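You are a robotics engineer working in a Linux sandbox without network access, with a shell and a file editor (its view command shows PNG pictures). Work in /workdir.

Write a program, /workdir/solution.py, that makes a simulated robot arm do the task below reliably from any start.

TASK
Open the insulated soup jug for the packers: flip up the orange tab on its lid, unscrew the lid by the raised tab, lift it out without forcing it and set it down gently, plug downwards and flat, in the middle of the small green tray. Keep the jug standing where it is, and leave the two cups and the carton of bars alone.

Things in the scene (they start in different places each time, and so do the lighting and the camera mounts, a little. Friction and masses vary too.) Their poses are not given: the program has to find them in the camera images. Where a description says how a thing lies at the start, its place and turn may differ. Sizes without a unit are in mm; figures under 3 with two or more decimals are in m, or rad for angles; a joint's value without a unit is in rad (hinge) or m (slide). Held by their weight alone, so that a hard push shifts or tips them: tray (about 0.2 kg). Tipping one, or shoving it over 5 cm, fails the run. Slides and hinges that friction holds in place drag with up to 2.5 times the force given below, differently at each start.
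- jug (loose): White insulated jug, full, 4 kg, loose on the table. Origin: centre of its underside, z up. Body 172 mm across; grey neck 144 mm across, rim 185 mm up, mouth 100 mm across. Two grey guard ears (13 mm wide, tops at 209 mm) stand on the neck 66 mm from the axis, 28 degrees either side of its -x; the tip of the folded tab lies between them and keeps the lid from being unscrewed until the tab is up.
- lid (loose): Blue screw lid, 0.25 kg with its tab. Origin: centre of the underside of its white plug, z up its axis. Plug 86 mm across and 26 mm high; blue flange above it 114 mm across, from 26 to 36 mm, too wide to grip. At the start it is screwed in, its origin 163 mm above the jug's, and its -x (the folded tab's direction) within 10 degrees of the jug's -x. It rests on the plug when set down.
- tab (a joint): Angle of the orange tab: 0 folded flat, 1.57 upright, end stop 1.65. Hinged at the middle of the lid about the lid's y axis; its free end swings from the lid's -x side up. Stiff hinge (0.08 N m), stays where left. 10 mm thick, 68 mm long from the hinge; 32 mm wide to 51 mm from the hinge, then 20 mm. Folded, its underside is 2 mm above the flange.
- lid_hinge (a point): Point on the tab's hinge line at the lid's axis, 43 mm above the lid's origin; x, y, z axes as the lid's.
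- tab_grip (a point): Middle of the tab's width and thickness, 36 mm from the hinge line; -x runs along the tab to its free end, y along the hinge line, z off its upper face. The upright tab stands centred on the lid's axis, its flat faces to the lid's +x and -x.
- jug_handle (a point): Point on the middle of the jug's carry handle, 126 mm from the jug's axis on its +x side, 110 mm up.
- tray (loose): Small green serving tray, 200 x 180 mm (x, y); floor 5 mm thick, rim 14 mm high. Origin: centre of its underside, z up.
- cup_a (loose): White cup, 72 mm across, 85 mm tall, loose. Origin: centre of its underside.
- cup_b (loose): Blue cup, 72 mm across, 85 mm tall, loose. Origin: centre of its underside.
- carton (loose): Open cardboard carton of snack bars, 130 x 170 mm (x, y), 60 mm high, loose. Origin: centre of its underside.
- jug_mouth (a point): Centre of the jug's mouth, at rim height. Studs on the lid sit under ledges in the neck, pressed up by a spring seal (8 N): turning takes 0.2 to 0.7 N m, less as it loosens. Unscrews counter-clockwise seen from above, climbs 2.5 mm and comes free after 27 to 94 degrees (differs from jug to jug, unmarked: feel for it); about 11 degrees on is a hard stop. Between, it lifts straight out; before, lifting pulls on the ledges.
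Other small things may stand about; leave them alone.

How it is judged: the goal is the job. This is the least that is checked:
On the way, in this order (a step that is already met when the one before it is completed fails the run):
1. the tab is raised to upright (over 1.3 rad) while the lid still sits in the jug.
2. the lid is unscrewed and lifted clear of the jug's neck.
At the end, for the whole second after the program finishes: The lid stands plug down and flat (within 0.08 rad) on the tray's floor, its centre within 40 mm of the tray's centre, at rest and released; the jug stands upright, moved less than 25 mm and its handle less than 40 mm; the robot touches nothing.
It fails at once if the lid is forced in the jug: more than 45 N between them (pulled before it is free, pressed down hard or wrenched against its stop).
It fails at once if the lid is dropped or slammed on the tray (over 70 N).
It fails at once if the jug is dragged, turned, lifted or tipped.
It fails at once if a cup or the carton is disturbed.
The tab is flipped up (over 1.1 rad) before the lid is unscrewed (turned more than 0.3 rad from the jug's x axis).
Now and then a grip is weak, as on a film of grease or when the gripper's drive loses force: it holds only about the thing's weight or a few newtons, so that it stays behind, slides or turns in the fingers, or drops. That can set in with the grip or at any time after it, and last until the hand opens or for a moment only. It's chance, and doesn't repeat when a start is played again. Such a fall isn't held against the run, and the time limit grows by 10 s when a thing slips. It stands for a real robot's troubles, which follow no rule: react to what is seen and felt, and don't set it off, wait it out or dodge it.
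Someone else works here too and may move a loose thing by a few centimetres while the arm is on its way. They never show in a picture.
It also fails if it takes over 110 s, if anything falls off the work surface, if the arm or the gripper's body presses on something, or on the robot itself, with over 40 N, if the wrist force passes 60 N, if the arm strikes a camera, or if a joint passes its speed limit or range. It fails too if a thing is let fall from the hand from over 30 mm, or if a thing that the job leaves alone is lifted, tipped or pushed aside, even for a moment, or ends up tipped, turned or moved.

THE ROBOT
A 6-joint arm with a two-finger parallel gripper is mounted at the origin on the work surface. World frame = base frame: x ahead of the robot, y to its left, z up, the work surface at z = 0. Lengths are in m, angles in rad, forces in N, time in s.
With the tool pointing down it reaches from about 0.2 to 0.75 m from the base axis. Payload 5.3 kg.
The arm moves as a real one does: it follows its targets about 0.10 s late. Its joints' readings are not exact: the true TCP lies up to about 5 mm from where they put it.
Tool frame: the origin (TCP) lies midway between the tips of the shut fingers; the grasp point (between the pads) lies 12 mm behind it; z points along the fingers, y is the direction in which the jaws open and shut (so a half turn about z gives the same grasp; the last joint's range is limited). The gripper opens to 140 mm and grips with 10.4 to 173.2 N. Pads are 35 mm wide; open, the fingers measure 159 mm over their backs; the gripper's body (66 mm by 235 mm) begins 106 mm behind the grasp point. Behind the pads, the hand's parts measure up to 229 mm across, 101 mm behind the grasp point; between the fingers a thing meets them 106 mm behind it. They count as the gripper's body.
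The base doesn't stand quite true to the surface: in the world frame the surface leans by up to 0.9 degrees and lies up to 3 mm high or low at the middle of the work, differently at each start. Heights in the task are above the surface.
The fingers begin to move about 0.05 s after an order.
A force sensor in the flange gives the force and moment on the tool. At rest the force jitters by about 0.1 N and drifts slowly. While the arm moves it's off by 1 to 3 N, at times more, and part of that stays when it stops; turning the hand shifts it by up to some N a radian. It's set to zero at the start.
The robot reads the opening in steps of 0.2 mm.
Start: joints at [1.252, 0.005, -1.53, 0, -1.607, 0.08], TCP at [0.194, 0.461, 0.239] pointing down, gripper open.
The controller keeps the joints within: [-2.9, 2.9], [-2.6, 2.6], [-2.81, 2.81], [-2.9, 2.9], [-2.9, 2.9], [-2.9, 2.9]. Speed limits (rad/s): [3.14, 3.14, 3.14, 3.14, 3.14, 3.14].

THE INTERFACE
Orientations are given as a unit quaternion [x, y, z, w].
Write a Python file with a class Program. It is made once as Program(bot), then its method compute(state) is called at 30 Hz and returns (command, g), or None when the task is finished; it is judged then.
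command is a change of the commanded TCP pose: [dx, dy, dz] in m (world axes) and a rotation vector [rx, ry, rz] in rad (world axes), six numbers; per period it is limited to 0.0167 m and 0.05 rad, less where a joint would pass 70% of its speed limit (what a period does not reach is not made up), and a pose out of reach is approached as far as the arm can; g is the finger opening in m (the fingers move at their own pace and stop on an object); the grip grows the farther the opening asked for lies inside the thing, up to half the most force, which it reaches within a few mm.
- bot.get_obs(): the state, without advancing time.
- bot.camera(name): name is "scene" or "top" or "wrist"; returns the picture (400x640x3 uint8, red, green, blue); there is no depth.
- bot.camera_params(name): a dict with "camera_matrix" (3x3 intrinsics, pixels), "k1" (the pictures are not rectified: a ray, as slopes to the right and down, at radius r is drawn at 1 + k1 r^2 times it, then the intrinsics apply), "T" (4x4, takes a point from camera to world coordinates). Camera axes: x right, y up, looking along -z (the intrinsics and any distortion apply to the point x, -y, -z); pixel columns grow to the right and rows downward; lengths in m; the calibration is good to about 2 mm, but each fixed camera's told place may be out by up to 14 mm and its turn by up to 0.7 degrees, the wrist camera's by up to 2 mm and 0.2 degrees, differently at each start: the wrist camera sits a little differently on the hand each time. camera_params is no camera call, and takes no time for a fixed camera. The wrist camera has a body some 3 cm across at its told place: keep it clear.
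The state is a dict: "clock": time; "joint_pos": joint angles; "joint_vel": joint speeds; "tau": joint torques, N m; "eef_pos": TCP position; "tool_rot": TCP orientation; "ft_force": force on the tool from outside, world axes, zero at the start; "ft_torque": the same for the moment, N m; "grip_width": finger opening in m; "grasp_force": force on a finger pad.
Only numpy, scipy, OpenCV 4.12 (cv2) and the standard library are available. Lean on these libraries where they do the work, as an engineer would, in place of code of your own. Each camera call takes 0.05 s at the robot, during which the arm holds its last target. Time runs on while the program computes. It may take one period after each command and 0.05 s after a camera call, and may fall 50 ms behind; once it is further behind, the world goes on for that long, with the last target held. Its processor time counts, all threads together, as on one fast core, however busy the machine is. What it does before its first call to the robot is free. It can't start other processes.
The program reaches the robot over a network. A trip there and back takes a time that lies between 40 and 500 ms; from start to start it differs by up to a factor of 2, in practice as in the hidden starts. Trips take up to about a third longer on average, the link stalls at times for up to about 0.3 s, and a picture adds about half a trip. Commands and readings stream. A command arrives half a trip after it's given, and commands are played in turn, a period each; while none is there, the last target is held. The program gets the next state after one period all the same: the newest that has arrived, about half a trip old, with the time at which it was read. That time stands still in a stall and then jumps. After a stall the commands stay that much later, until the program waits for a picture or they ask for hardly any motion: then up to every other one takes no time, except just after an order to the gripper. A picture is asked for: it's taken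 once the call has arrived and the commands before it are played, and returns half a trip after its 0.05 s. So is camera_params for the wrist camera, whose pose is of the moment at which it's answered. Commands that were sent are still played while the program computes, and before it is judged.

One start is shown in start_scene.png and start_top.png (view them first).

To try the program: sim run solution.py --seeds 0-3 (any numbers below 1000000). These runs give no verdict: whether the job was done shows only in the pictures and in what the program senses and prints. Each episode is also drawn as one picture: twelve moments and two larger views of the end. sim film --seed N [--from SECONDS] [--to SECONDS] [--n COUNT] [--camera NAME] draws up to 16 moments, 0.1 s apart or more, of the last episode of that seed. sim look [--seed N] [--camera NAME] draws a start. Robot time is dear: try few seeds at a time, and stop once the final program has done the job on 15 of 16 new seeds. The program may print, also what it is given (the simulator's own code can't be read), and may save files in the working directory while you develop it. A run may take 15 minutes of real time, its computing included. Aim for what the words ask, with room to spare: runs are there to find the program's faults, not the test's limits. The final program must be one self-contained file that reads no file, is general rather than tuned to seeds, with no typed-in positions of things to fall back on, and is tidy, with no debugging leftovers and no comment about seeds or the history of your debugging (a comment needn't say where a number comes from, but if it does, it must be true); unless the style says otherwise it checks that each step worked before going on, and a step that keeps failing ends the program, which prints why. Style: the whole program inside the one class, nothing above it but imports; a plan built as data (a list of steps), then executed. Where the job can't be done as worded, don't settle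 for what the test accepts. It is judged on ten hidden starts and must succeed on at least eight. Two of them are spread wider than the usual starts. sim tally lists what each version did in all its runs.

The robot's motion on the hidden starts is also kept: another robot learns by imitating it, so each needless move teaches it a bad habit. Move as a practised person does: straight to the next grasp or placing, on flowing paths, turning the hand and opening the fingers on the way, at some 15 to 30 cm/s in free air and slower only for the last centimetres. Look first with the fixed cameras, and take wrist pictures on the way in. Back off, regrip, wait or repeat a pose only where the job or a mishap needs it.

View /workdir/start_scene.png

View /workdir/start_top.png

```bash
cd /workdir; ls -la; sim --help; sim run --help; sim look --help; sim film --help; nproc; python3 -c "import cv2,scipy,numpy;print(cv2.__version__,scipy.__version__,numpy.__version__)"
```

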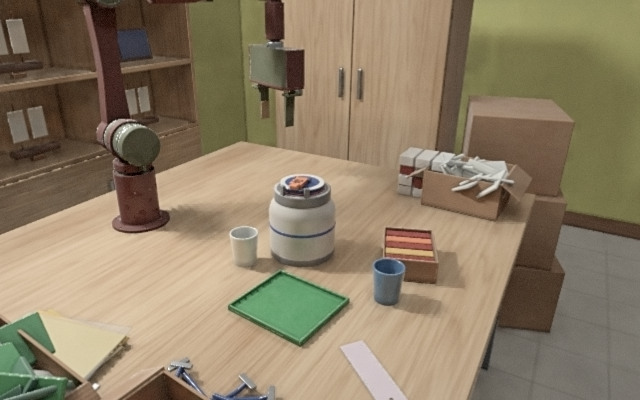

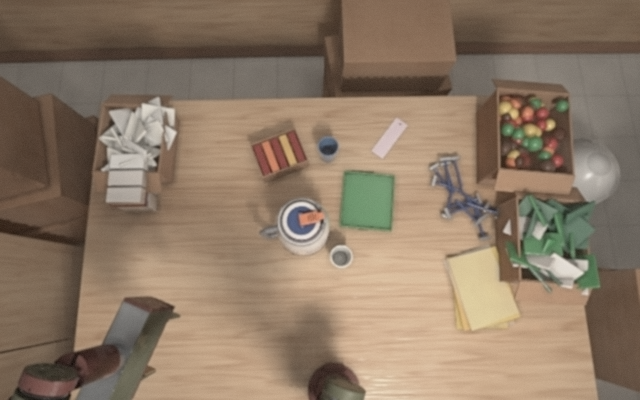

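```text
total 676
drwxr-xr-x  3 agent agent   4096 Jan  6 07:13 .
drwxr-xr-x 23 root  root    4096 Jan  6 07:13 ..
drwxr-xr-x  2 agent agent   4096 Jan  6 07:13 pics
-rw-r--r--  1 agent agent 353285 Jan  1  1970 start_scene.png
-rw-r--r--  1 agent agent 321854 Jan  1  1970 start_top.png
usage: sim [-h] {run,look,film,tally} ...

positional arguments:
  {run,look,film,tally}

options:
  -h, --help            show this help message and exit
usage: sim run [-h] [--seeds SEEDS] [--film] program

positional arguments:
  program

options:
  -h, --help     show this help message and exit
  --seeds SEEDS
  --film
usage: sim look [-h] [--seed SEED] [--camera CAMERA]

options:
  -h, --help       show this help message and exit
  --seed SEED
  --camera CAMERA
usage: sim film [-h] [--seed SEED] [--from START] [--to STOP] [--n N]
                [--camera CAMERA]

options:
  -h, --help       show this help message and exit
  --seed SEED
  --from START
  --to STOP
  --n N
  --camera CAMERA
4
4.12.0 1.16.1 2.3.5
```

```bash
cd /workdir; for s in 0 1 2; do sim look --seed $s; done; sim look --seed 0 --camera wrist; ls pics; sim tally
cat > probe.py <<'E'
import numpy as np, cv2, pickle, time
class Program:
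    def __init__(s,bot):
        s.bot=bot
        np.set_printoptions(precision=4,suppress=True)
        o=bot.get_obs(); print(o)
        d={}
        for n in ('top','scene','wrist'):
            p=bot.camera_params(n); print(n,p, bot.get_obs()['clock'])
            d[n]=(bot.camera(n),p); print(bot.get_obs()['clock'])
        d['obs']=o
        pickle.dump(d,open('d_%d.pkl'%(time.time()*1000%1e8),'wb'))
    def compute(s,st):
        print(st['clock'])
        return None
E
sim run probe.py --seeds 0; ls . pics
```

```text
picture: /workdir/pics/look_1.png
picture: /workdir/pics/look_2.png
picture: /workdir/pics/look_3.png
picture: /workdir/pics/look_4.png
look_1.png
look_2.png
look_3.png
look_4.png
no runs yet
seed 0: ran (2.12 s)
  peaks (forces smoothed over 0.04 s; joint_speed as a share of its limit): {'wrist_N': 0.05, 'joint_speed': 0.0}
  printed:
    {'clock': 0.0, 'joint_pos': array([ 1.2522,  0.0056, -1.5302,  0.0002, -1.6067,  0.0802]), 'joint_vel': array([ 0.0009, -0.0005, -0.002 , -0.0006, -0.0007,  0.    ]), 'tau': array([ -0.0167, -28.7937,  28.3252,  -1.6848,  -0.0748,   0.0212]), 'eef_pos': array([0.194 , 0.4605, 0.238 ]), 'tool_rot': array([ 0.8332,  0.553 , -0.0004,  0.0002]), 'ft_force': array([0., 0., 0.]), 'ft_torque': array([-0.    , -0.0006,  0.0003]), 'grasp_force': 0.0, 'grip_width': 0.14023}
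    top {'camera_matrix': array([[374.8353,   0.    , 317.4879],
           [  0.    , 374.8353, 208.4608],
           [  0.    ,   0.    ,   1.    ]]), 'k1': -0.017139073802663694, 'T': array([[-0.0305,  0.9765, -0.2131,  0.3345],
           [-0.9995, -0.0322, -0.0044,  0.0383],
           [-0.0111,  0.2129,  0.977 ,  1.2613],
           [ 0.    ,  0.    ,  0.    ,  1.    ]])} 0.0
    0.1667
    scene {'camera_matrix': array([[461.6472,   0.    , 311.3241],
           [  0.    , 461.6472, 200.6276],
           [  0.    ,   0.    ,   1.    ]]), 'k1': -0.007482035067306087, 'T': array([[ 0.8719, -0.2188,  0.438 ,  1.0677],
           [ 0.4896,  0.3822, -0.7837, -0.8444],
           [ 0.0041,  0.8978,  0.4404,  0.6557],
           [ 0.    ,  0.    ,  0.    ,  1.    ]])} 0.1667
    0.3917
    wrist {'camera_matrix': array([[364.7487,   0.    , 315.8338],
           [  0.    , 364.7487, 206.3146],
           [  0.    ,   0.    ,   1.    ]]), 'k1': -0.07853305690715177, 'T': array([[ 0.9217,  0.3735,  0.1042,  0.2386],
           [-0.3878,  0.8881,  0.2466,  0.5364],
           [-0.0005, -0.2678,  0.9635,  0.4456],
           [ 0.    ,  0.    ,  0.    ,  1.    ]])} 0.525
    0.7167
    0.7167
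1 run
.:
d_19642465.pkl
pics
probe.py
start_scene.png
start_top.png

pics:
look_1.png
look_2.png
look_3.png
look_4.png
```

View /workdir/pics/look_1.png

View /workdir/pics/look_2.png

View /workdir/pics/look_3.png

View /workdir/pics/look_4.png

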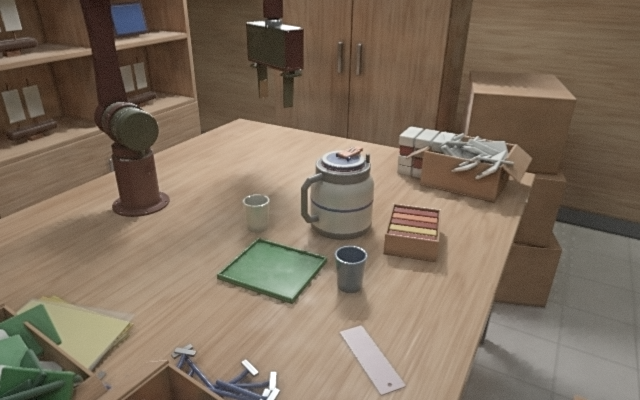

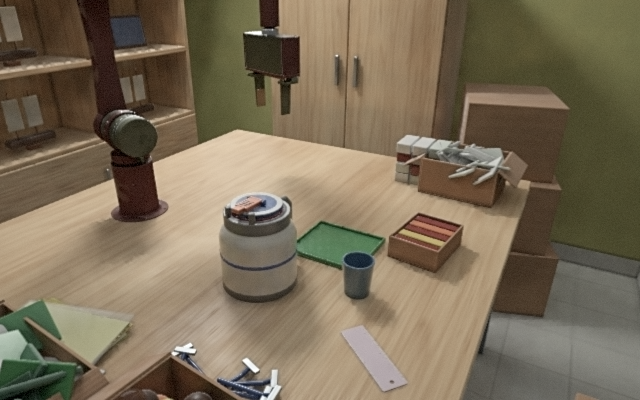

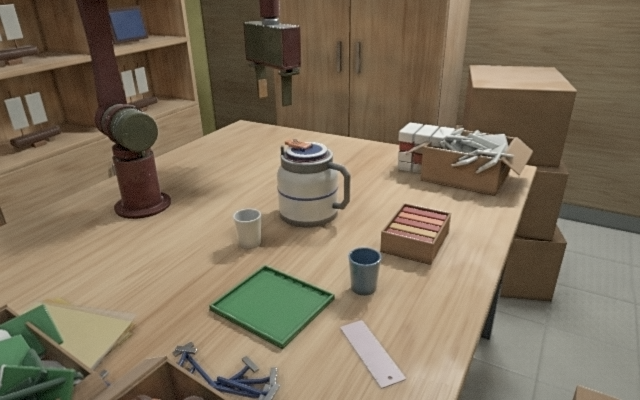

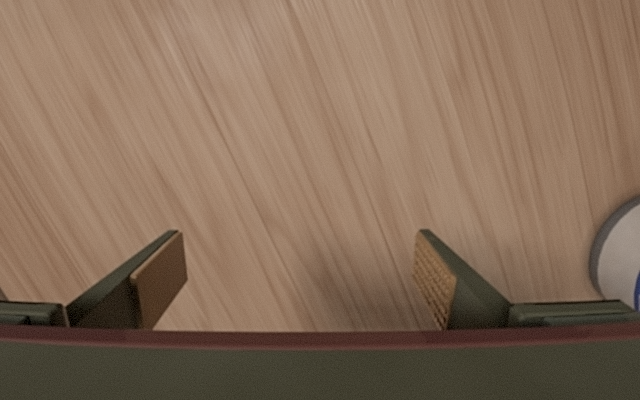

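```bash
cd /workdir; for s in 0 1 2 3 4 5 6 7 8 9 10 11; do sim look --seed $s --camera top >/dev/null; done; python3 -c "
import cv2,numpy as np
im=[cv2.imread('pics/look_%d.png'%i)[90:340,170:490] for i in range(5,17)]
cv2.imwrite('m.png',cv2.resize(np.vstack([np.hstack(im[i*4:i*4+4]) for i in range(3)]),None,fx=1.5,fy=1.5,interpolation=cv2.INTER_CUBIC))"
```

View /workdir/m.png

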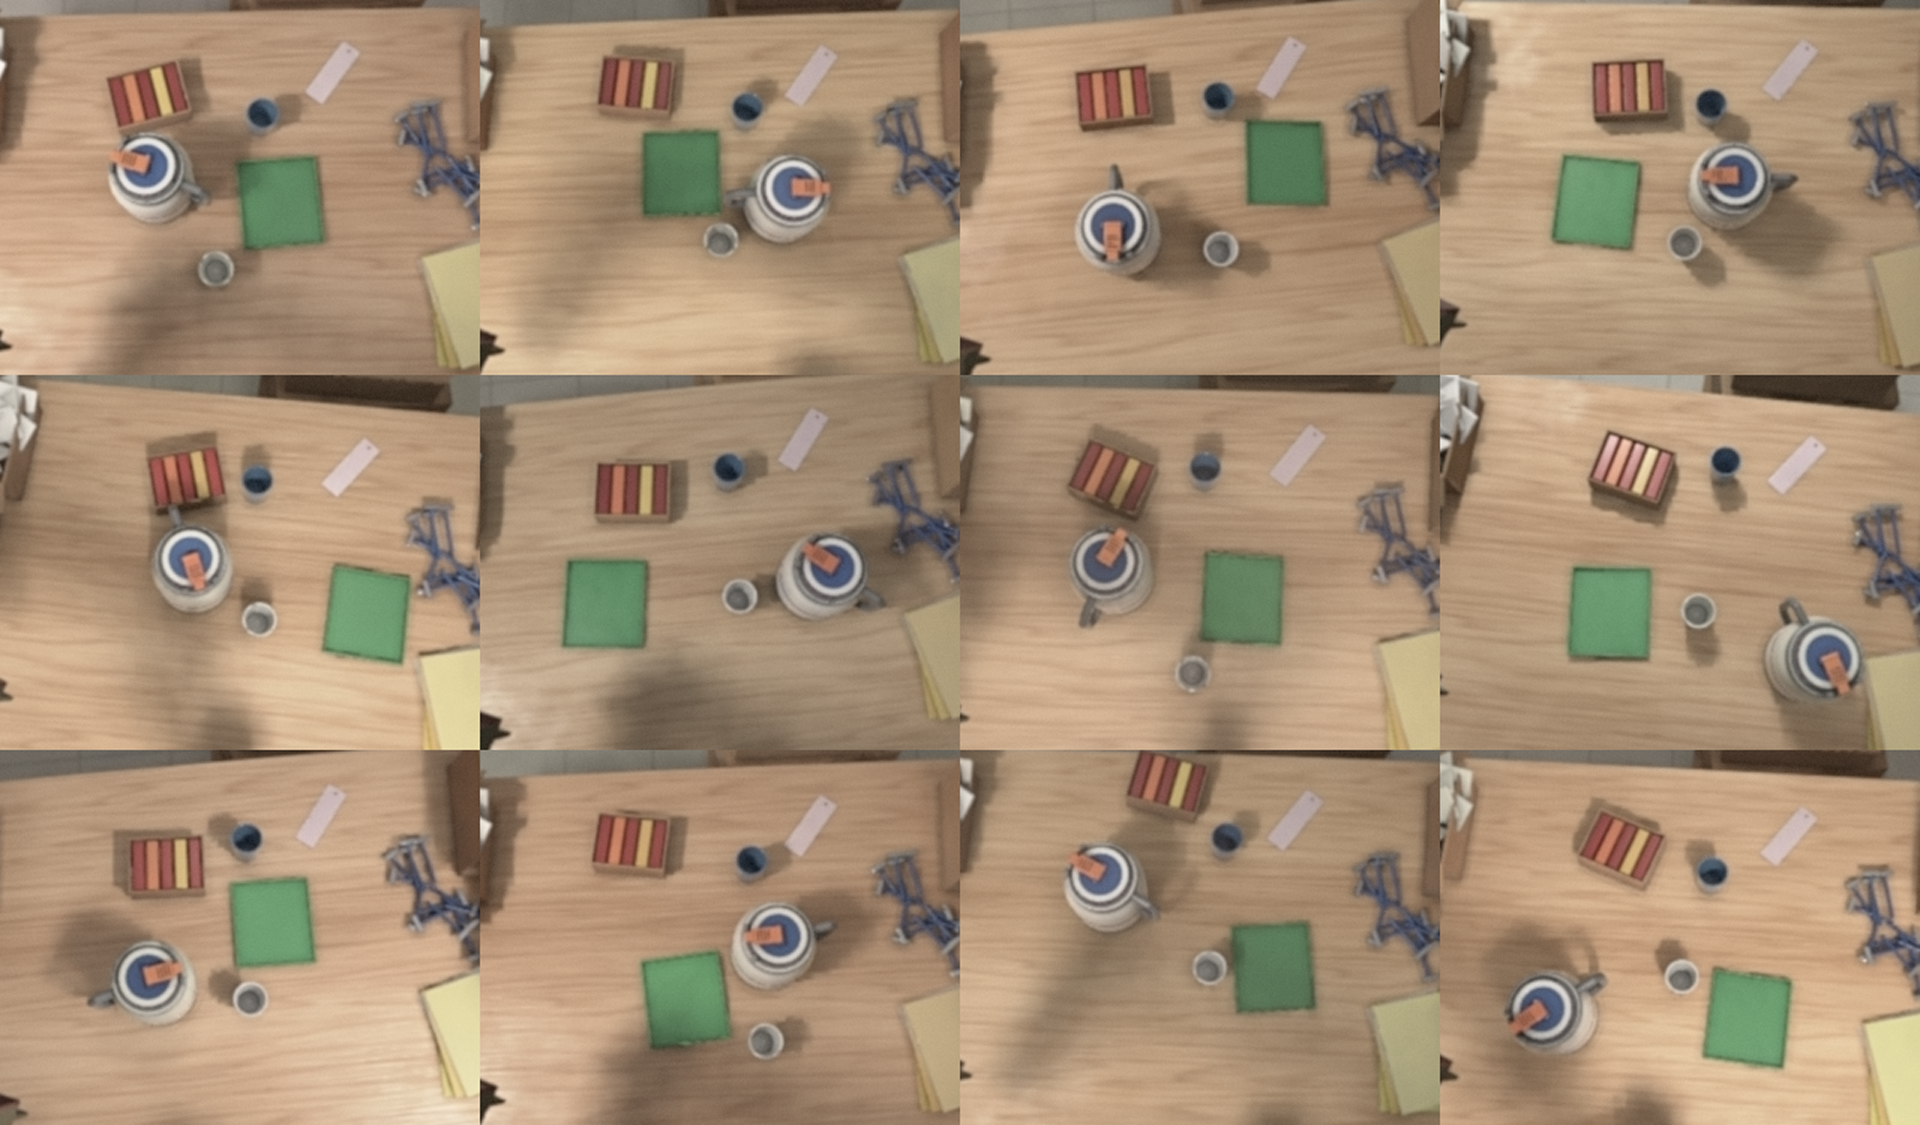

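```bash
cd /workdir; cat > probe.py <<'E'
import numpy as np, cv2, pickle, time
from scipy.spatial.transform import Rotation as R
def proj(p,P):
    T=p['T'];c=(P-T[:3,3])@T[:3,:3];x=c[...,0]/-c[...,2];y=c[...,1]/c[...,2];k=1+p['k1']*(x*x+y*y);K=p['camera_matrix']
    return np.stack([K[0,0]*x*k+K[0,2],K[1,1]*y*k+K[1,2]],-1)
class Program:
    def __init__(s,bot):
        s.bot=bot; np.set_printoptions(precision=4,suppress=True)
        s.st=bot.get_obs(); s.p=s.st['eef_pos'].copy(); s.r=R.from_quat(s.st['tool_rot']); s.g=.14; s.log=[]; s.pics=[]
        s.gen=s.run()
    def compute(s,st):
        s.st=st; s.log.append((st,s.p.copy(),s.r.as_quat(),s.g))
        try: return next(s.gen)
        except StopIteration:
            pickle.dump((s.log,s.pics),open('probe.pkl','wb'))
    def cmd(s,p,r):
        d=np.r_[p-s.p,(r*s.r.inv()).as_rotvec()]; s.p=p; s.r=r; return d,s.g
    def move(s,p,yaw,T):
        r=R.from_euler('z',yaw)*R.from_euler('x',np.pi); p0=s.p;r0=s.r;rv=(r*r0.inv()).as_rotvec();n=int(T*30)
        for i in range(1,n+1):
            u=i/n;u=u*u*(3-2*u); yield s.cmd(p0+(p-p0)*u,R.from_rotvec(rv*u)*r0)
    def wait(s,n):
        for i in range(n): yield s.cmd(s.p,s.r)
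    def pic(s,n='wrist'):
        im=s.bot.camera(n);p=s.bot.camera_params(n);s.pics.append((n,im,p,s.bot.get_obs(),s.p.copy(),s.r.as_quat()));return im,p
    def run(s):
        im,p=s.pic('top'); s.pic()
        X,Y=np.meshgrid(np.arange(.2,.8,.002),np.arange(-.45,.45,.002),indexing='ij')
        uv=proj(p,np.stack([X,Y,X*0+.203],-1)).astype('f4')
        o=cv2.remap(im,uv,None,cv2.INTER_LINEAR).astype('f4')
        b=((o[...,2]-o[...,0])>30).astype('f4'); og=((o[...,0]-o[...,1]>55)&(o[...,0]>140)).astype('f4')
        sc=cv2.blur(b,(35,35))*np.minimum(cv2.blur(og,(45,45)),.15)
        i=np.unravel_index(sc.argmax(),sc.shape); c=np.array([X[i],Y[i]])
        near=np.hypot(X-c[0],Y-c[1])<.075
        cb=np.array([X[near&(b>0)].mean(),Y[near&(b>0)].mean()]);co=np.array([X[near&(og>0)].mean(),Y[near&(og>0)].mean()])
        c=cb*.85+co*.15; yaw=np.arctan2(*(co-cb)[::-1]); print(c,yaw)
        if abs((yaw-.5+np.pi)%(2*np.pi)-np.pi)>np.pi/2: yaw=(yaw+2*np.pi)%(2*np.pi)-np.pi
        yield from s.move(s.p+[0,0,.06],1.17,.6)
        s.g=.06
        yield from s.move(np.r_[c,.3],yaw,2); s.pic(); yield from s.wait(10); s.pic()
        yield from s.move(np.r_[c,.26],yaw,.7); yield from s.wait(10); s.pic()
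        yield from s.move(np.r_[c,.23],yaw,.7); yield from s.wait(10); s.pic(); s.pic('scene')
        s.g=0.; yield from s.wait(30); s.pic()
        s.g=.06
        yield from s.move(np.r_[c,.26],yaw+1.57,2); yield from s.wait(10); s.pic()
        yield from s.move(np.r_[c,.26],yaw+3.1 if yaw<0 else yaw-1.5,3); yield from s.wait(10); s.pic()
E
sim run probe.py --seeds 0; python3 -c "
import pickle,cv2,numpy as np
from scipy.spatial.transform import Rotation as R
np.set_printoptions(precision=4,suppress=True,linewidth=200)
log,pics=pickle.load(open('probe.pkl','rb'))
for n,im,p,o,cp,cq in pics:
  if n=='wrist':
    r=R.from_quat(o['tool_rot']);print(o['clock'],o['eef_pos'],o['eef_pos']-cp,(r*R.from_quat(cq).inv()).as_rotvec(),r.inv().apply(p['T'][:3,3]-o['eef_pos']),(r.inv()*R.from_matrix(p['T'][:3,:3])).as_rotvec(),o['ft_force'],o['ft_torque'],o['grip_width'])
im=[x[1][...,::-1] for x in pics[3:]]+[pics[2][1][...,::-1]]
cv2.imwrite('m.png',np.vstack([np.hstack(im[i*2:i*2+2]) for i in range(4)]))
"
```

View /workdir/m.png

```text
seed 0: ran (16.44 s)
  peaks (forces smoothed over 0.04 s; joint_speed as a share of its limit): {'wrist_N': 1.91, 'joint_speed': 0.48}
  printed:
    [0.5916 0.1841] 1.1753363463317512
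seed 0 drawn, picture: /workdir/pics/film_2_0.png
1 run
0.525 [0.194  0.4605 0.238 ] [-0. -0. -0.] [-0.  0. -0.] [ 0.087   0.0117 -0.2077] [2.0778 2.0765 0.2825] [-0.0238 -0.0817 -0.2114] [ 0.0034 -0.0047  0.0044] 0.14023
3.5333 [0.5914 0.1842 0.3006] [-0.0001  0.      0.0006] [ 0.0004 -0.0005 -0.0001] [ 0.087   0.0117 -0.2077] [2.0778 2.0765 0.2825] [-0.984   0.7941 -0.2628] [ 0.0176  0.0522 -0.0028] 0.05994
4.25 [0.5917 0.1843 0.3005] [0.0001 0.0001 0.0005] [ 0.0004 -0.0005  0.0001] [ 0.087   0.0117 -0.2077] [2.0778 2.0765 0.2825] [-1.1056  0.577  -0.272 ] [0.0079 0.0373 0.0116] 0.05994
5.6667 [0.5919 0.1839 0.2608] [ 0.0004 -0.0002  0.0008] [ 0.0006 -0.001  -0.0006] [ 0.087   0.0117 -0.2077] [2.0778 2.0765 0.2825] [-0.5352 -0.0483  0.237 ] [-0.0044  0.0291 -0.0004] 0.05994
7.0833 [0.5917 0.1844 0.2305] [0.0001 0.0003 0.0005] [ 0.0017 -0.0003 -0.0005] [ 0.087   0.0117 -0.2077] [2.0778 2.0765 0.2825] [-0.2218  0.393  -0.1485] [ 0.0108  0.0286 -0.0045] 0.05994
8.6667 [0.5917 0.1844 0.2305] [0.0001 0.0003 0.0005] [ 0.0017 -0.0003 -0.0005] [ 0.087   0.0117 -0.2077] [2.0778 2.0765 0.2825] [-0.4656  0.2949  0.0532] [ 0.0052  0.028  -0.0078] 0.00037
11.375 [0.5918 0.1844 0.2604] [0.0002 0.0003 0.0004] [ 0.0013  0.0007 -0.0002] [ 0.087   0.0117 -0.2077] [2.0778 2.0765 0.2825] [-8.9852 -5.798  -0.884 ] [-0.1858  0.3079 -0.038 ] 0.05994
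15.0917 [0.5918 0.1844 0.2605] [0.0002 0.0002 0.0005] [-0.0015  0.0002  0.011 ] [ 0.087   0.0117 -0.2077] [2.0778 2.0765 0.2825] [ 5.338  -7.6138 -0.2303] [-0.27   -0.1861 -0.0818] 0.05994
```

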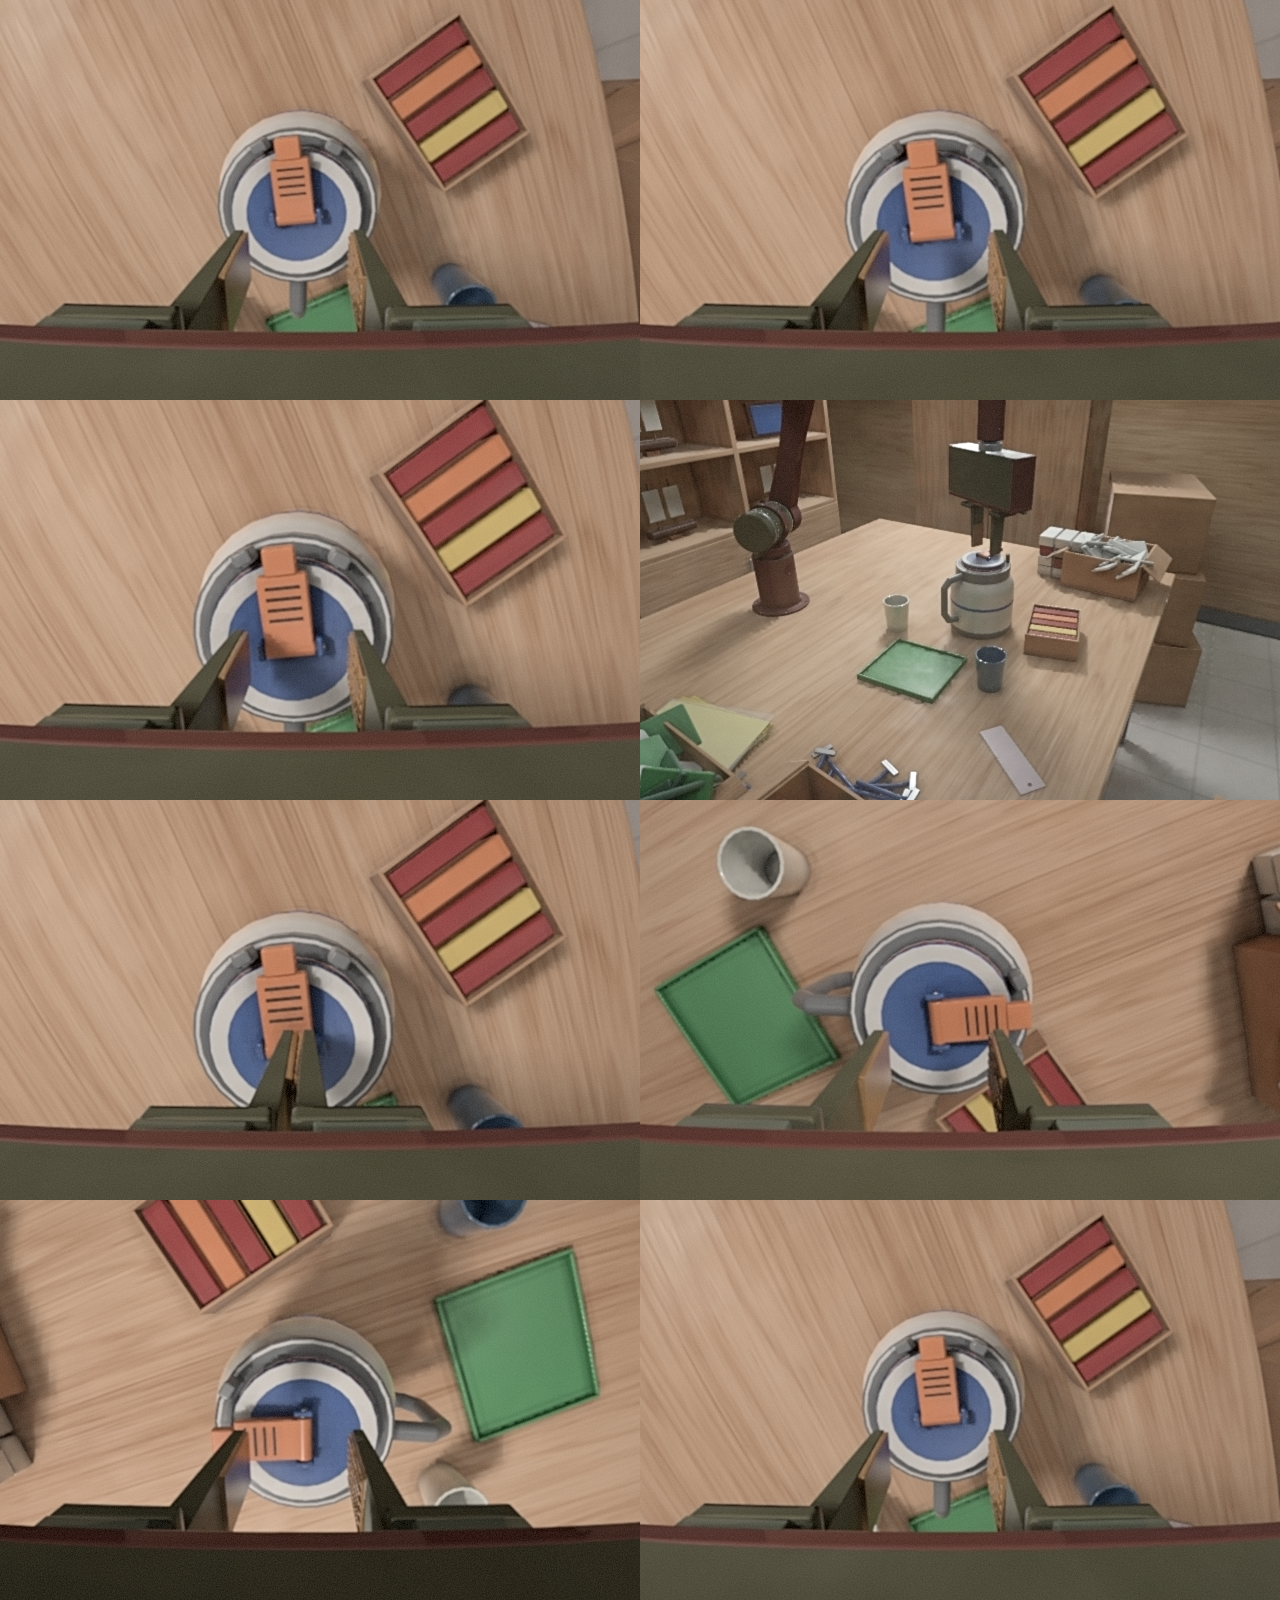

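```bash
cd /workdir; cp probe.pkl probe0.pkl; python3 -c "
import pickle,cv2,numpy as np
log,pics=pickle.load(open('probe.pkl','rb'))
z=lambda i,a,b:cv2.resize(pics[i][1][a:a+200,b:b+220,::-1],None,fx=4,fy=4,interpolation=cv2.INTER_CUBIC)
cv2.imwrite('m.png',np.vstack([np.hstack([z(5,130,185),z(8,120,195)]),np.hstack([z(1,150,50),z(1,150,380)])]))
"
```

View /workdir/m.png

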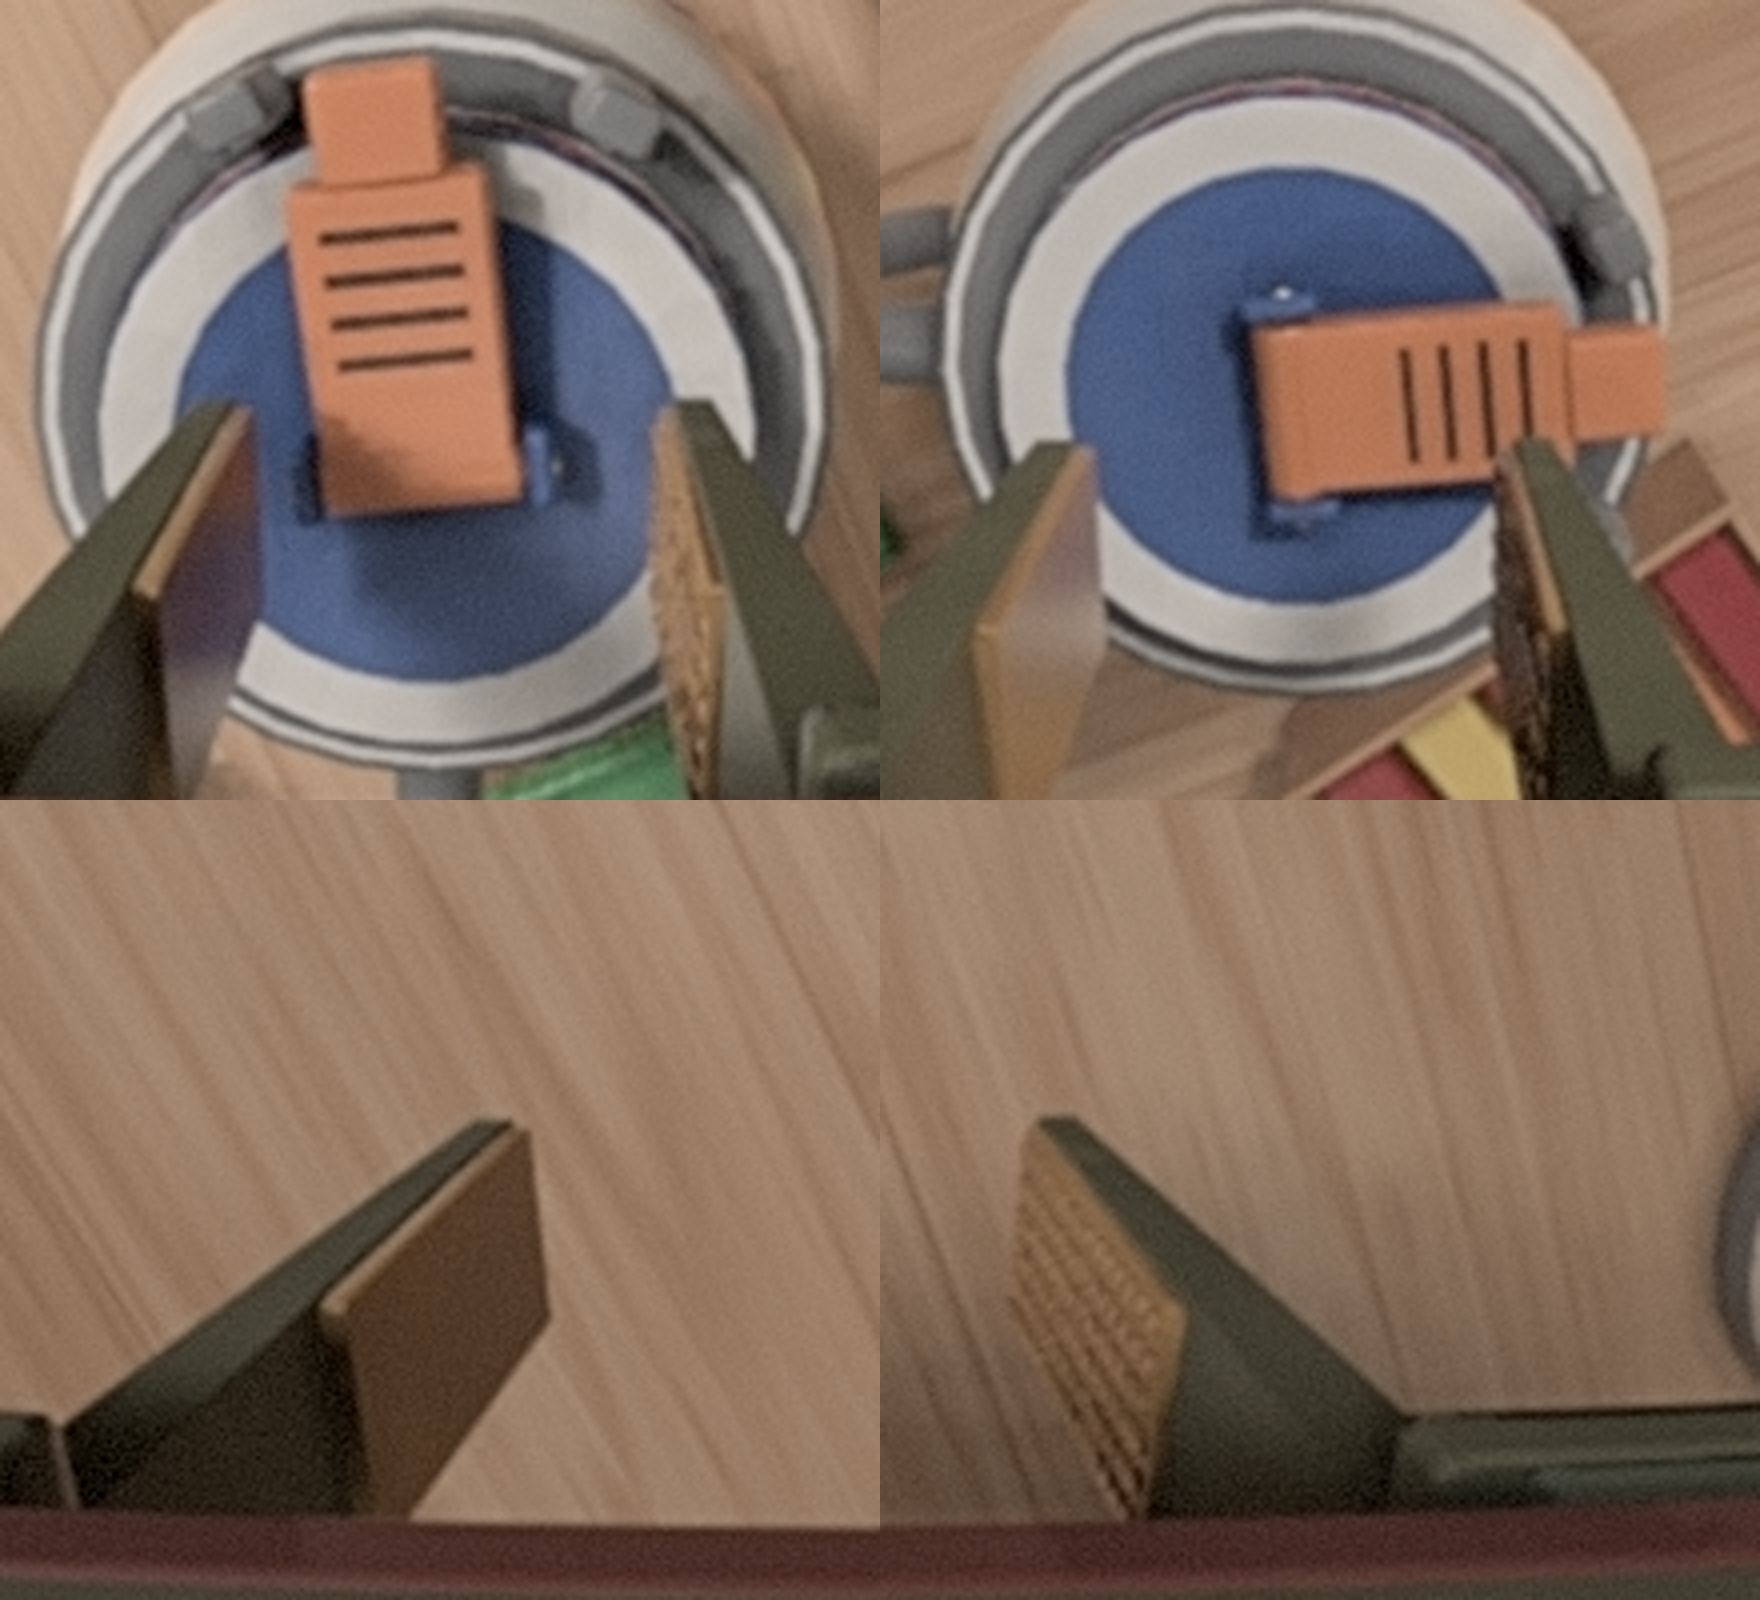

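```bash
cd /workdir; cat > meas.py <<'E'
import pickle,cv2,numpy as np,sys
from scipy.optimize import least_squares
from scipy.spatial.transform import Rotation as R
from probe import proj
np.set_printoptions(precision=4,suppress=True,linewidth=200)
log,pics=pickle.load(open('probe0.pkl','rb'))
def edges(im,p,c,r,sign,span):
    a=np.linspace(0,2*np.pi,180,endpoint=False);u=np.c_[np.cos(a),np.sin(a),0*a]
    q=proj(p,c+r*u);n=proj(p,c+(r+.001)*u)-q;n/=np.linalg.norm(n,axis=1)[:,None]
    t=np.arange(-span,span+.01,.25);S=(q[:,None]+t[None,:,None]*n[:,None]).astype('f4')
    v=cv2.remap(im.astype('f4'),S,None,cv2.INTER_CUBIC)
    g=sign*cv2.GaussianBlur(np.gradient(v[...,0],axis=1),(9,1),2);k=g[:,8:-8].argmax(1)+8;i=np.arange(len(q))
    A=v[i,k-8];B=v[i,k+8]
    if sign<0:A,B=B,A
    ok=(np.ptp(B,axis=1)<25)&(B[:,0]>130)&(A[:,0]<110)
    if sign>0: ok&=A[:,2]>A[:,0]+25
    else: ok&=A[:,2]>A[:,1]-3
    return (q+t[k][:,None]*n)[ok]
def back(p,uv,z):
    xy=cv2.undistortPoints(uv[:,None].astype('f8'),p['camera_matrix'],np.array([p['k1'],0,0,0]))[:,0]
    d=np.c_[xy[:,0],-xy[:,1],-np.ones(len(xy))]@p['T'][:3,:3].T;o=p['T'][:3,3]
    return o+d*((z-o[2])/d[:,2])[:,None]
W=[x for x in pics[2:] if x[0]=='wrist']
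x=np.array([.592,.184,.199,.042,.055])
for span in (10,6,4):
    E=[(p,edges(im,p,x[:3],x[3],1,span),edges(im,p,x[:3],x[4],-1,min(span,5))) for n,im,p,*_ in W]
    f=lambda x,E:np.concatenate([np.linalg.norm(back(p,e,x[2])[:,:2]-x[:2],axis=1)-x[3+j] for p,*es in E for j,e in enumerate(es) if len(e)])*1000
    x=least_squares(f,x,args=(E,),loss='soft_l1',f_scale=.3,x_scale=.001).x;print(x*1000,[(len(a),len(b)) for _,a,b in E])
for e in E:
    r=least_squares(lambda y:f(np.r_[y,x[3:]],[e]),x[:3],loss='soft_l1',f_scale=.3,x_scale=.001);print(r.x*1000,r.fun.std())
# fingers
for k in (1,5,7):
    n,im,p,o,*_=pics[k];r=R.from_quat(o['tool_rot']);w=o['grip_width']/2
    P=np.array([[sx*.0175,sy*(w+d),z] for sx in(1,-1) for sy in (1,-1) for d in (0,.0095) for z in (0,-.05)])
    b=cv2.resize(im[150:350,60:580,::-1],None,fx=3.5,fy=3.5,interpolation=cv2.INTER_CUBIC)
    for u in proj(p,r.apply(P)+o['eef_pos']): cv2.circle(b,tuple(((u+.5-[60,150])*3.5-.5).round().astype(int)),2,(0,255,255),-1)
    out=b if k==1 else np.vstack([out,b])
cv2.imwrite('m.png',out)
E
python3 meas.py
```

View /workdir/m.png

```text
[586.4262 183.8517 207.0474  42.645   55.267 ] [(145, 54), (115, 26), (82, 14), (50, 6), (54, 31), (142, 43), (52, 28)]
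[585.9572 184.003  209.2035  42.6729  55.1613] [(148, 114), (148, 126), (107, 96), (72, 84), (86, 114), (141, 98), (117, 92)]
[585.8905 184.04   209.1576  42.6931  55.1521] [(86, 85), (148, 124), (110, 93), (72, 78), (86, 116), (141, 95), (114, 91)]
[588.1851 183.1792 210.609 ] 0.38756824994238603
[585.8635 183.9164 210.1763] 0.28486002442720254
[585.9953 183.9978 209.4059] 0.21945214704094013
[586.08   184.0639 208.8375] 0.14069981920925942
[586.0696 184.1013 208.9737] 0.13762427590182022
[585.745  185.2647 208.5018] 0.16445668410210812
[584.7584 183.7977 209.5906] 0.3464666044600682
```

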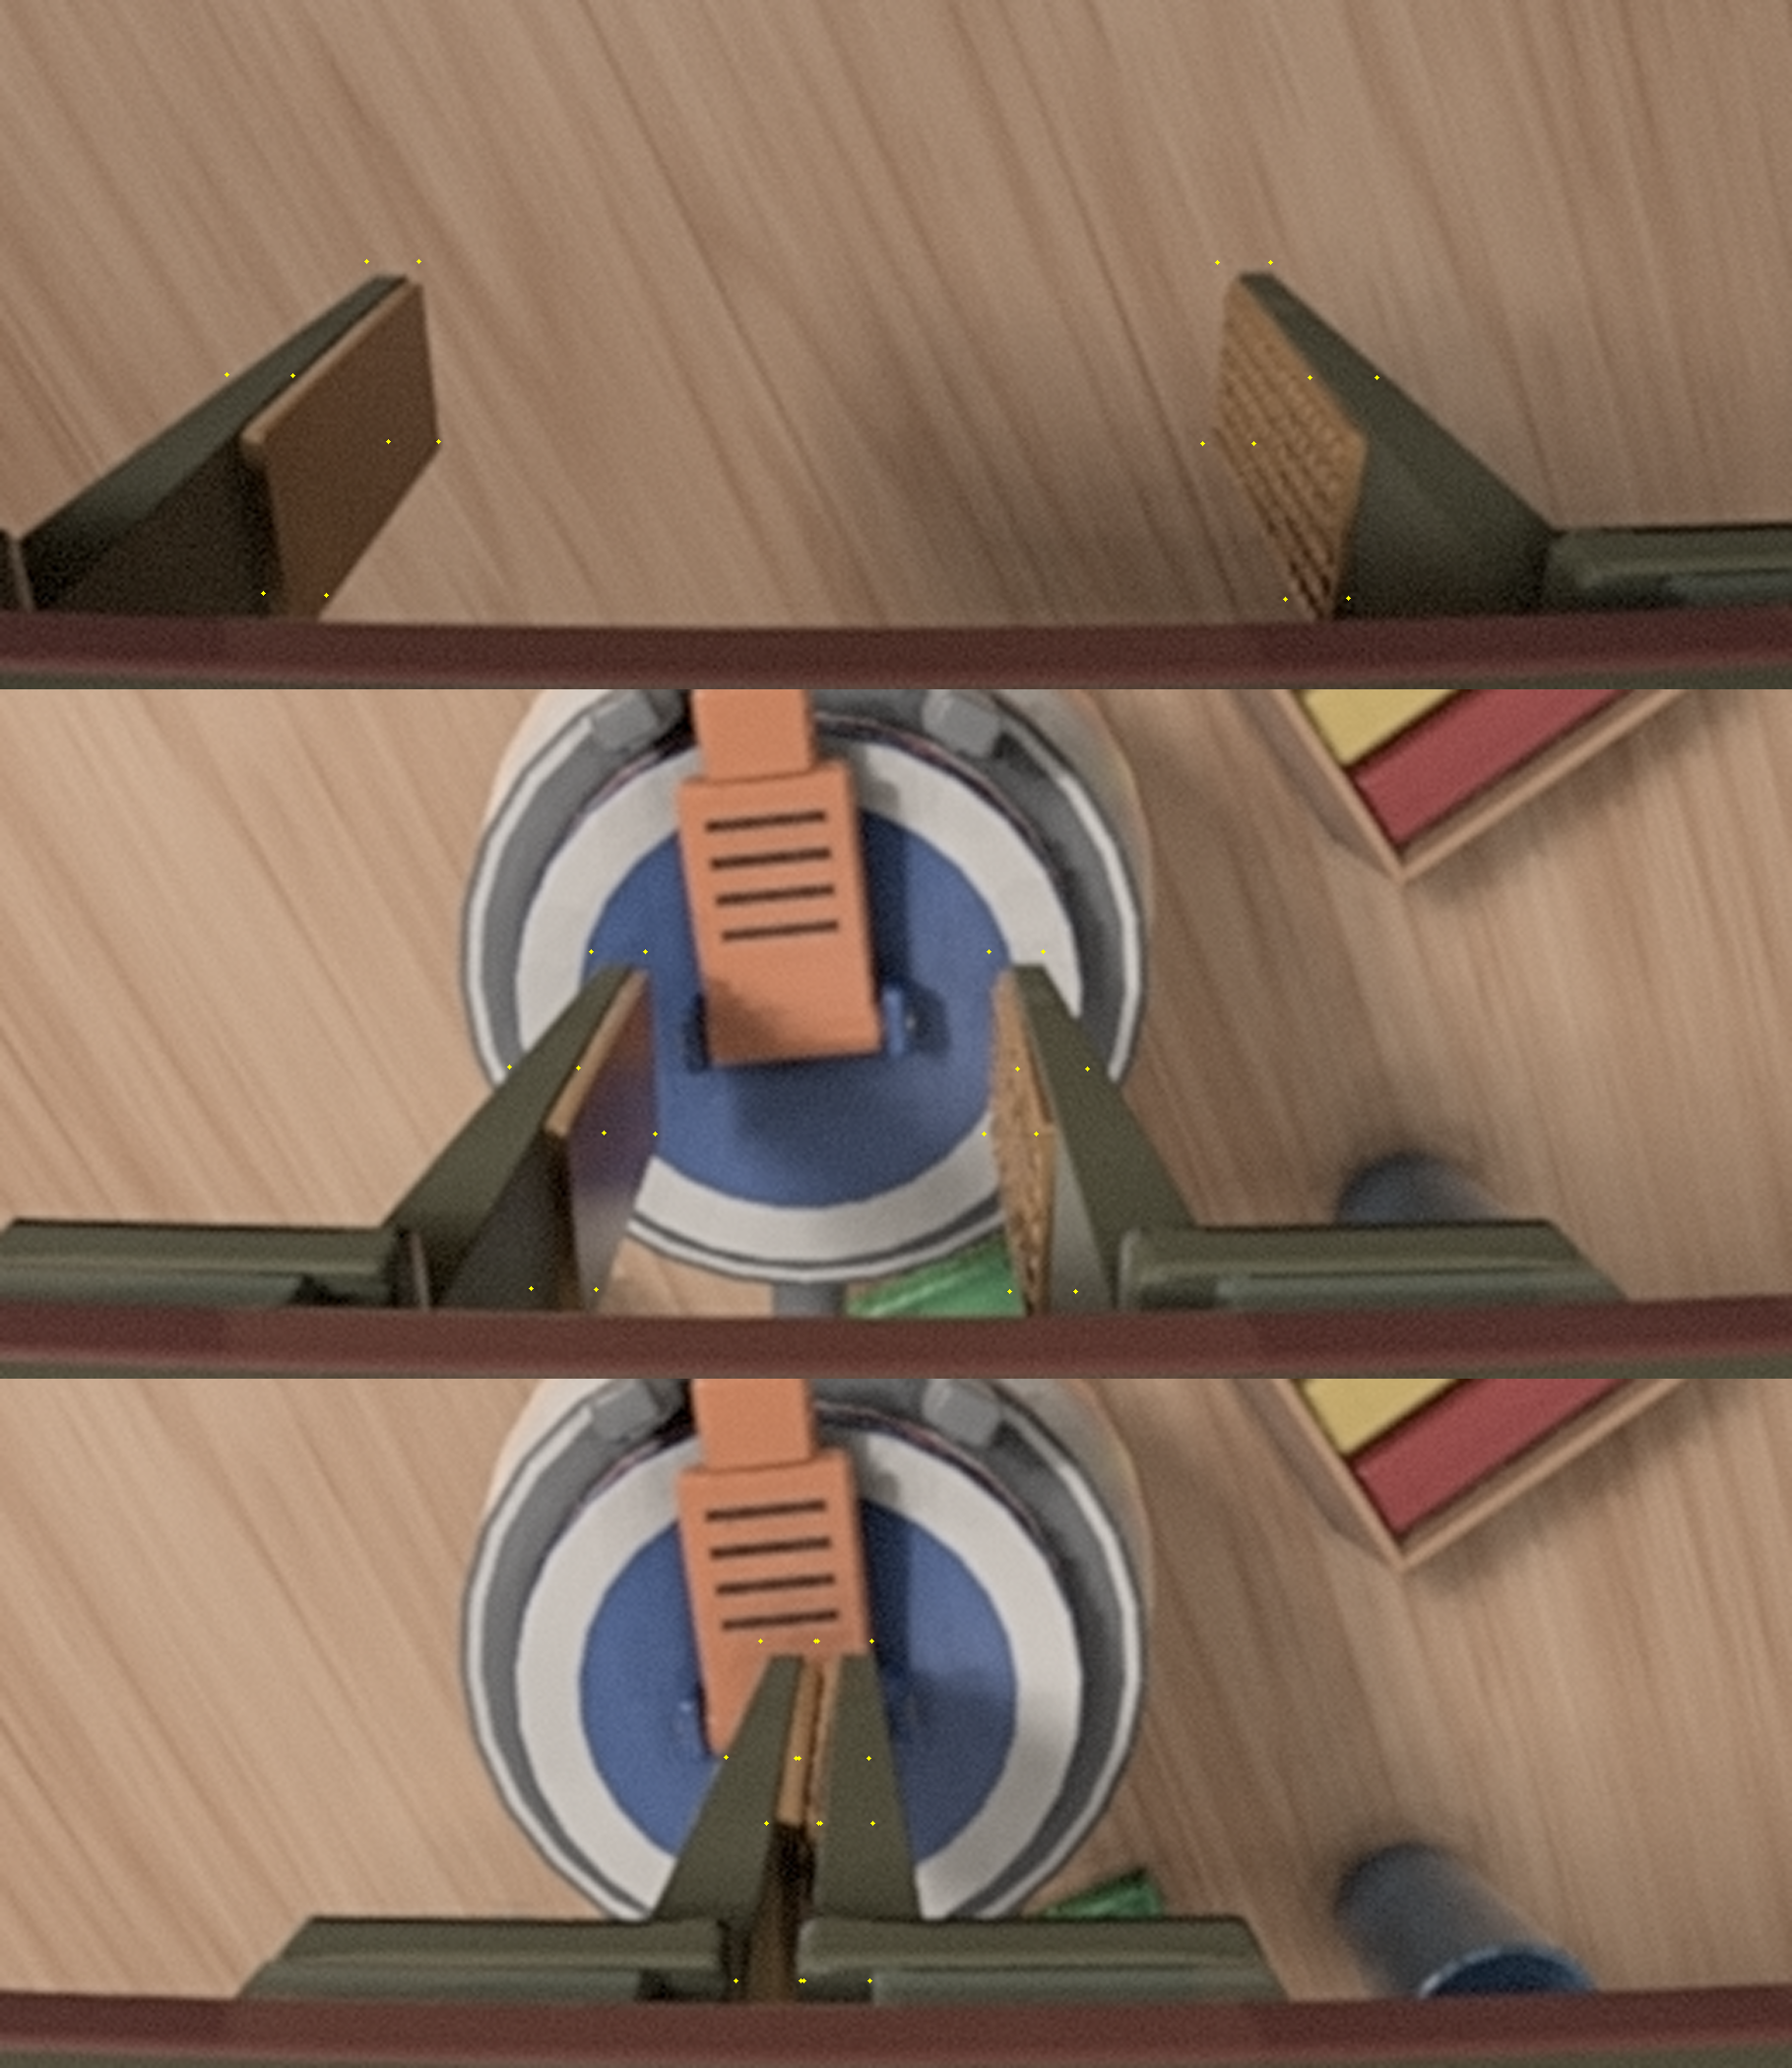

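```bash
cd /workdir; cat > vis.py <<'E'
import cv2,numpy as np
from scipy.optimize import least_squares
from scipy.spatial.transform import Rotation as R
from probe import proj
R1,R2=.0437,.0566
def back(p,uv,z,ax=2):
    xy=cv2.undistortPoints(uv[:,None].astype('f8'),p['camera_matrix'],np.array([p['k1'],0,0,0]))[:,0]
    d=np.c_[xy[:,0],-xy[:,1],-np.ones(len(xy))]@p['T'][:3,:3].T;o=p['T'][:3,3]
    return o+d*((z-o[ax])/d[:,ax])[:,None]
def edge(im,p,P,N,span,w):
    q=proj(p,P);n=proj(p,P+.001*N)-q;n/=np.linalg.norm(n,axis=1)[:,None]
    t=np.arange(-span-2,span+2.01,.25);S=(q[:,None]+t[None,:,None]*n[:,None]).astype('f4')
    v=cv2.remap(im.astype('f4'),S,None,cv2.INTER_CUBIC)
    g=cv2.GaussianBlur(np.gradient(v@np.float32(w),axis=1),(13,1),2.5);k=g[:,8:-8].argmax(1)+8;i=np.arange(len(q))
    a,b,c=g[i,k-1],g[i,k],g[i,k+1];sub=np.clip((a-c)/(2*(a-2*b+c)-1e-9),-.5,.5)
    return q+(t[k]+.25*sub)[:,None]*n,v[i,k-8]+1,v[i,k+8]+1
def ring(im,p,c,span):
    a=np.linspace(0,2*np.pi,180,endpoint=False);u=np.c_[np.cos(a),np.sin(a),0*a]
    white=lambda B:(np.ptp(B,axis=1)<.2*B.max(1))&(B[:,0]>90)
    e,A,B=edge(im,p,c+R1*u,u,span,[1,0,0]);e1=e[white(B)&(A[:,2]>1.3*A[:,0])]
    e,A,B=edge(im,p,c+R2*u,-u,min(span,4),[1,0,0]);e2=e[white(B)&(A[:,0]<.7*B[:,0])&(A[:,2]>.95*A[:,1])]
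    return e1,e2
def fit(im,p,c):
    for span in (10,6,3):
        E=ring(im,p,c,span)
        r=least_squares(lambda x:np.concatenate([np.linalg.norm(back(p,e,x[2])[:,:2]-x[:2],axis=1)-rr for e,rr in zip(E,(R1,R2)) if len(e)])*1e3,c,loss='soft_l1',f_scale=.3,x_scale=.001);c=r.x
    return c,E
def tabyaw(im,p,c,yaw):
    for span in (8,3):
        d=np.array([np.cos(yaw),np.sin(yaw),0]);n=np.array([-d[1],d[0],0]);r=np.linspace(.01,.048,25)[:,None];Q=[]
        for s in (1,-1):
            e,A,B=edge(im,p,c+[0,0,.012]+r*d+s*.016*n,s*n+0*r,span,[-1,0,1]);Q.append(back(p,e,c[2]+.012)-c)
        m=(Q[0]+Q[1])/2;yaw=np.median(np.arctan2(m[:,1],m[:,0]))
    return yaw
def tool(p,o):
    H=np.eye(4);H[:3,:3]=R.from_quat(o['tool_rot']).as_matrix();H[:3,3]=o['eef_pos'];return dict(p,T=np.linalg.inv(H)@p['T'])
def corners(im,pt,w):
    out=[]
    for s in (1,-1):
        c=np.array([.0175,s*(w/2+.008),0])
        for span in (8,3):
            d=np.linspace(.004,.04,30)[:,None]
            e,A,B=edge(im,pt,c+d*[0,s*.07,-1],np.array([0,s,0.])+0*d,span,[1,1,1]);Q=back(pt,e,.0175,0)
            k=np.polyfit(Q[:,2],Q[:,1],1)
            d=np.linspace(.0015,.004,6)[:,None]
            e,A,B=edge(im,pt,c+d*[0,-s,0],np.array([1.,0,0])+0*d,span,[1,1,1]);z=np.median(back(pt,e,.0175,0)[:,2])
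            c=np.array([.0175,np.polyval(k,z),z])
        out.append(proj(pt,c)); 
    return np.array(out),k
if __name__=='__main__':
    import pickle
    np.set_printoptions(precision=4,suppress=True,linewidth=200)
    log,pics=pickle.load(open('probe0.pkl','rb'))
    for n,im,p,o,*_ in pics[1:]:
        if n!='wrist':continue
        pt=tool(p,o);uv,k=corners(im,pt,o['grip_width']);print(o['grip_width'],back(pt,uv,0).ravel()*1e3,k)
        if o['clock']>2:
            c,_=fit(im,p,np.array([.587,.184,.2]));print('   ',c,tabyaw(im,p,c,1.2))
E
python3 vis.py
```

```text
0.14023 [ 15.4712  79.6847   0.      14.7232 -78.4133   0.    ] [ 0.0659 -0.0744]
0.05994 [ 15.5267  41.7286   0.      14.9485 -37.8229   0.    ] [ 0.0648 -0.0356]
    [0.5881 0.1802 0.2029] 1.2692215395502982
0.05994 [ 15.8287  40.0226   0.      14.708  -39.0773   0.    ] [ 0.1109 -0.0362]
    [0.5846 0.182  0.2026] 1.2689514961411292
0.05994 [ 15.1307  40.9907   0.      14.9471 -37.5148   0.    ] [ 0.0793 -0.0352]
    [0.5847 0.182  0.2029] 1.2679452056877107
0.05994 [ 15.268   40.0163   0.      13.5279 -38.8458   0.    ] [ 0.1211 -0.0348]
    [0.5848 0.1821 0.2029] 1.26780159242784
0.00037 [15.0517 12.0785  0.     22.7179 -3.0206  0.    ] [ 0.1017 -0.0059]
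    [0.5848 0.1822 0.2032] 1.2662533453167026
0.05994 [ 15.3936  39.1879   0.      13.7032 -43.4587   0.    ] [ 0.029  -0.0403]
    [0.5875 0.1841 0.2018] 1.3159266122496642
0.05994 [ 15.2602  39.1706   0.      14.7184 -37.8919   0.    ] [ 0.064  -0.0355]
    [0.5825 0.1847 0.203 ] 1.2530955626122438
```

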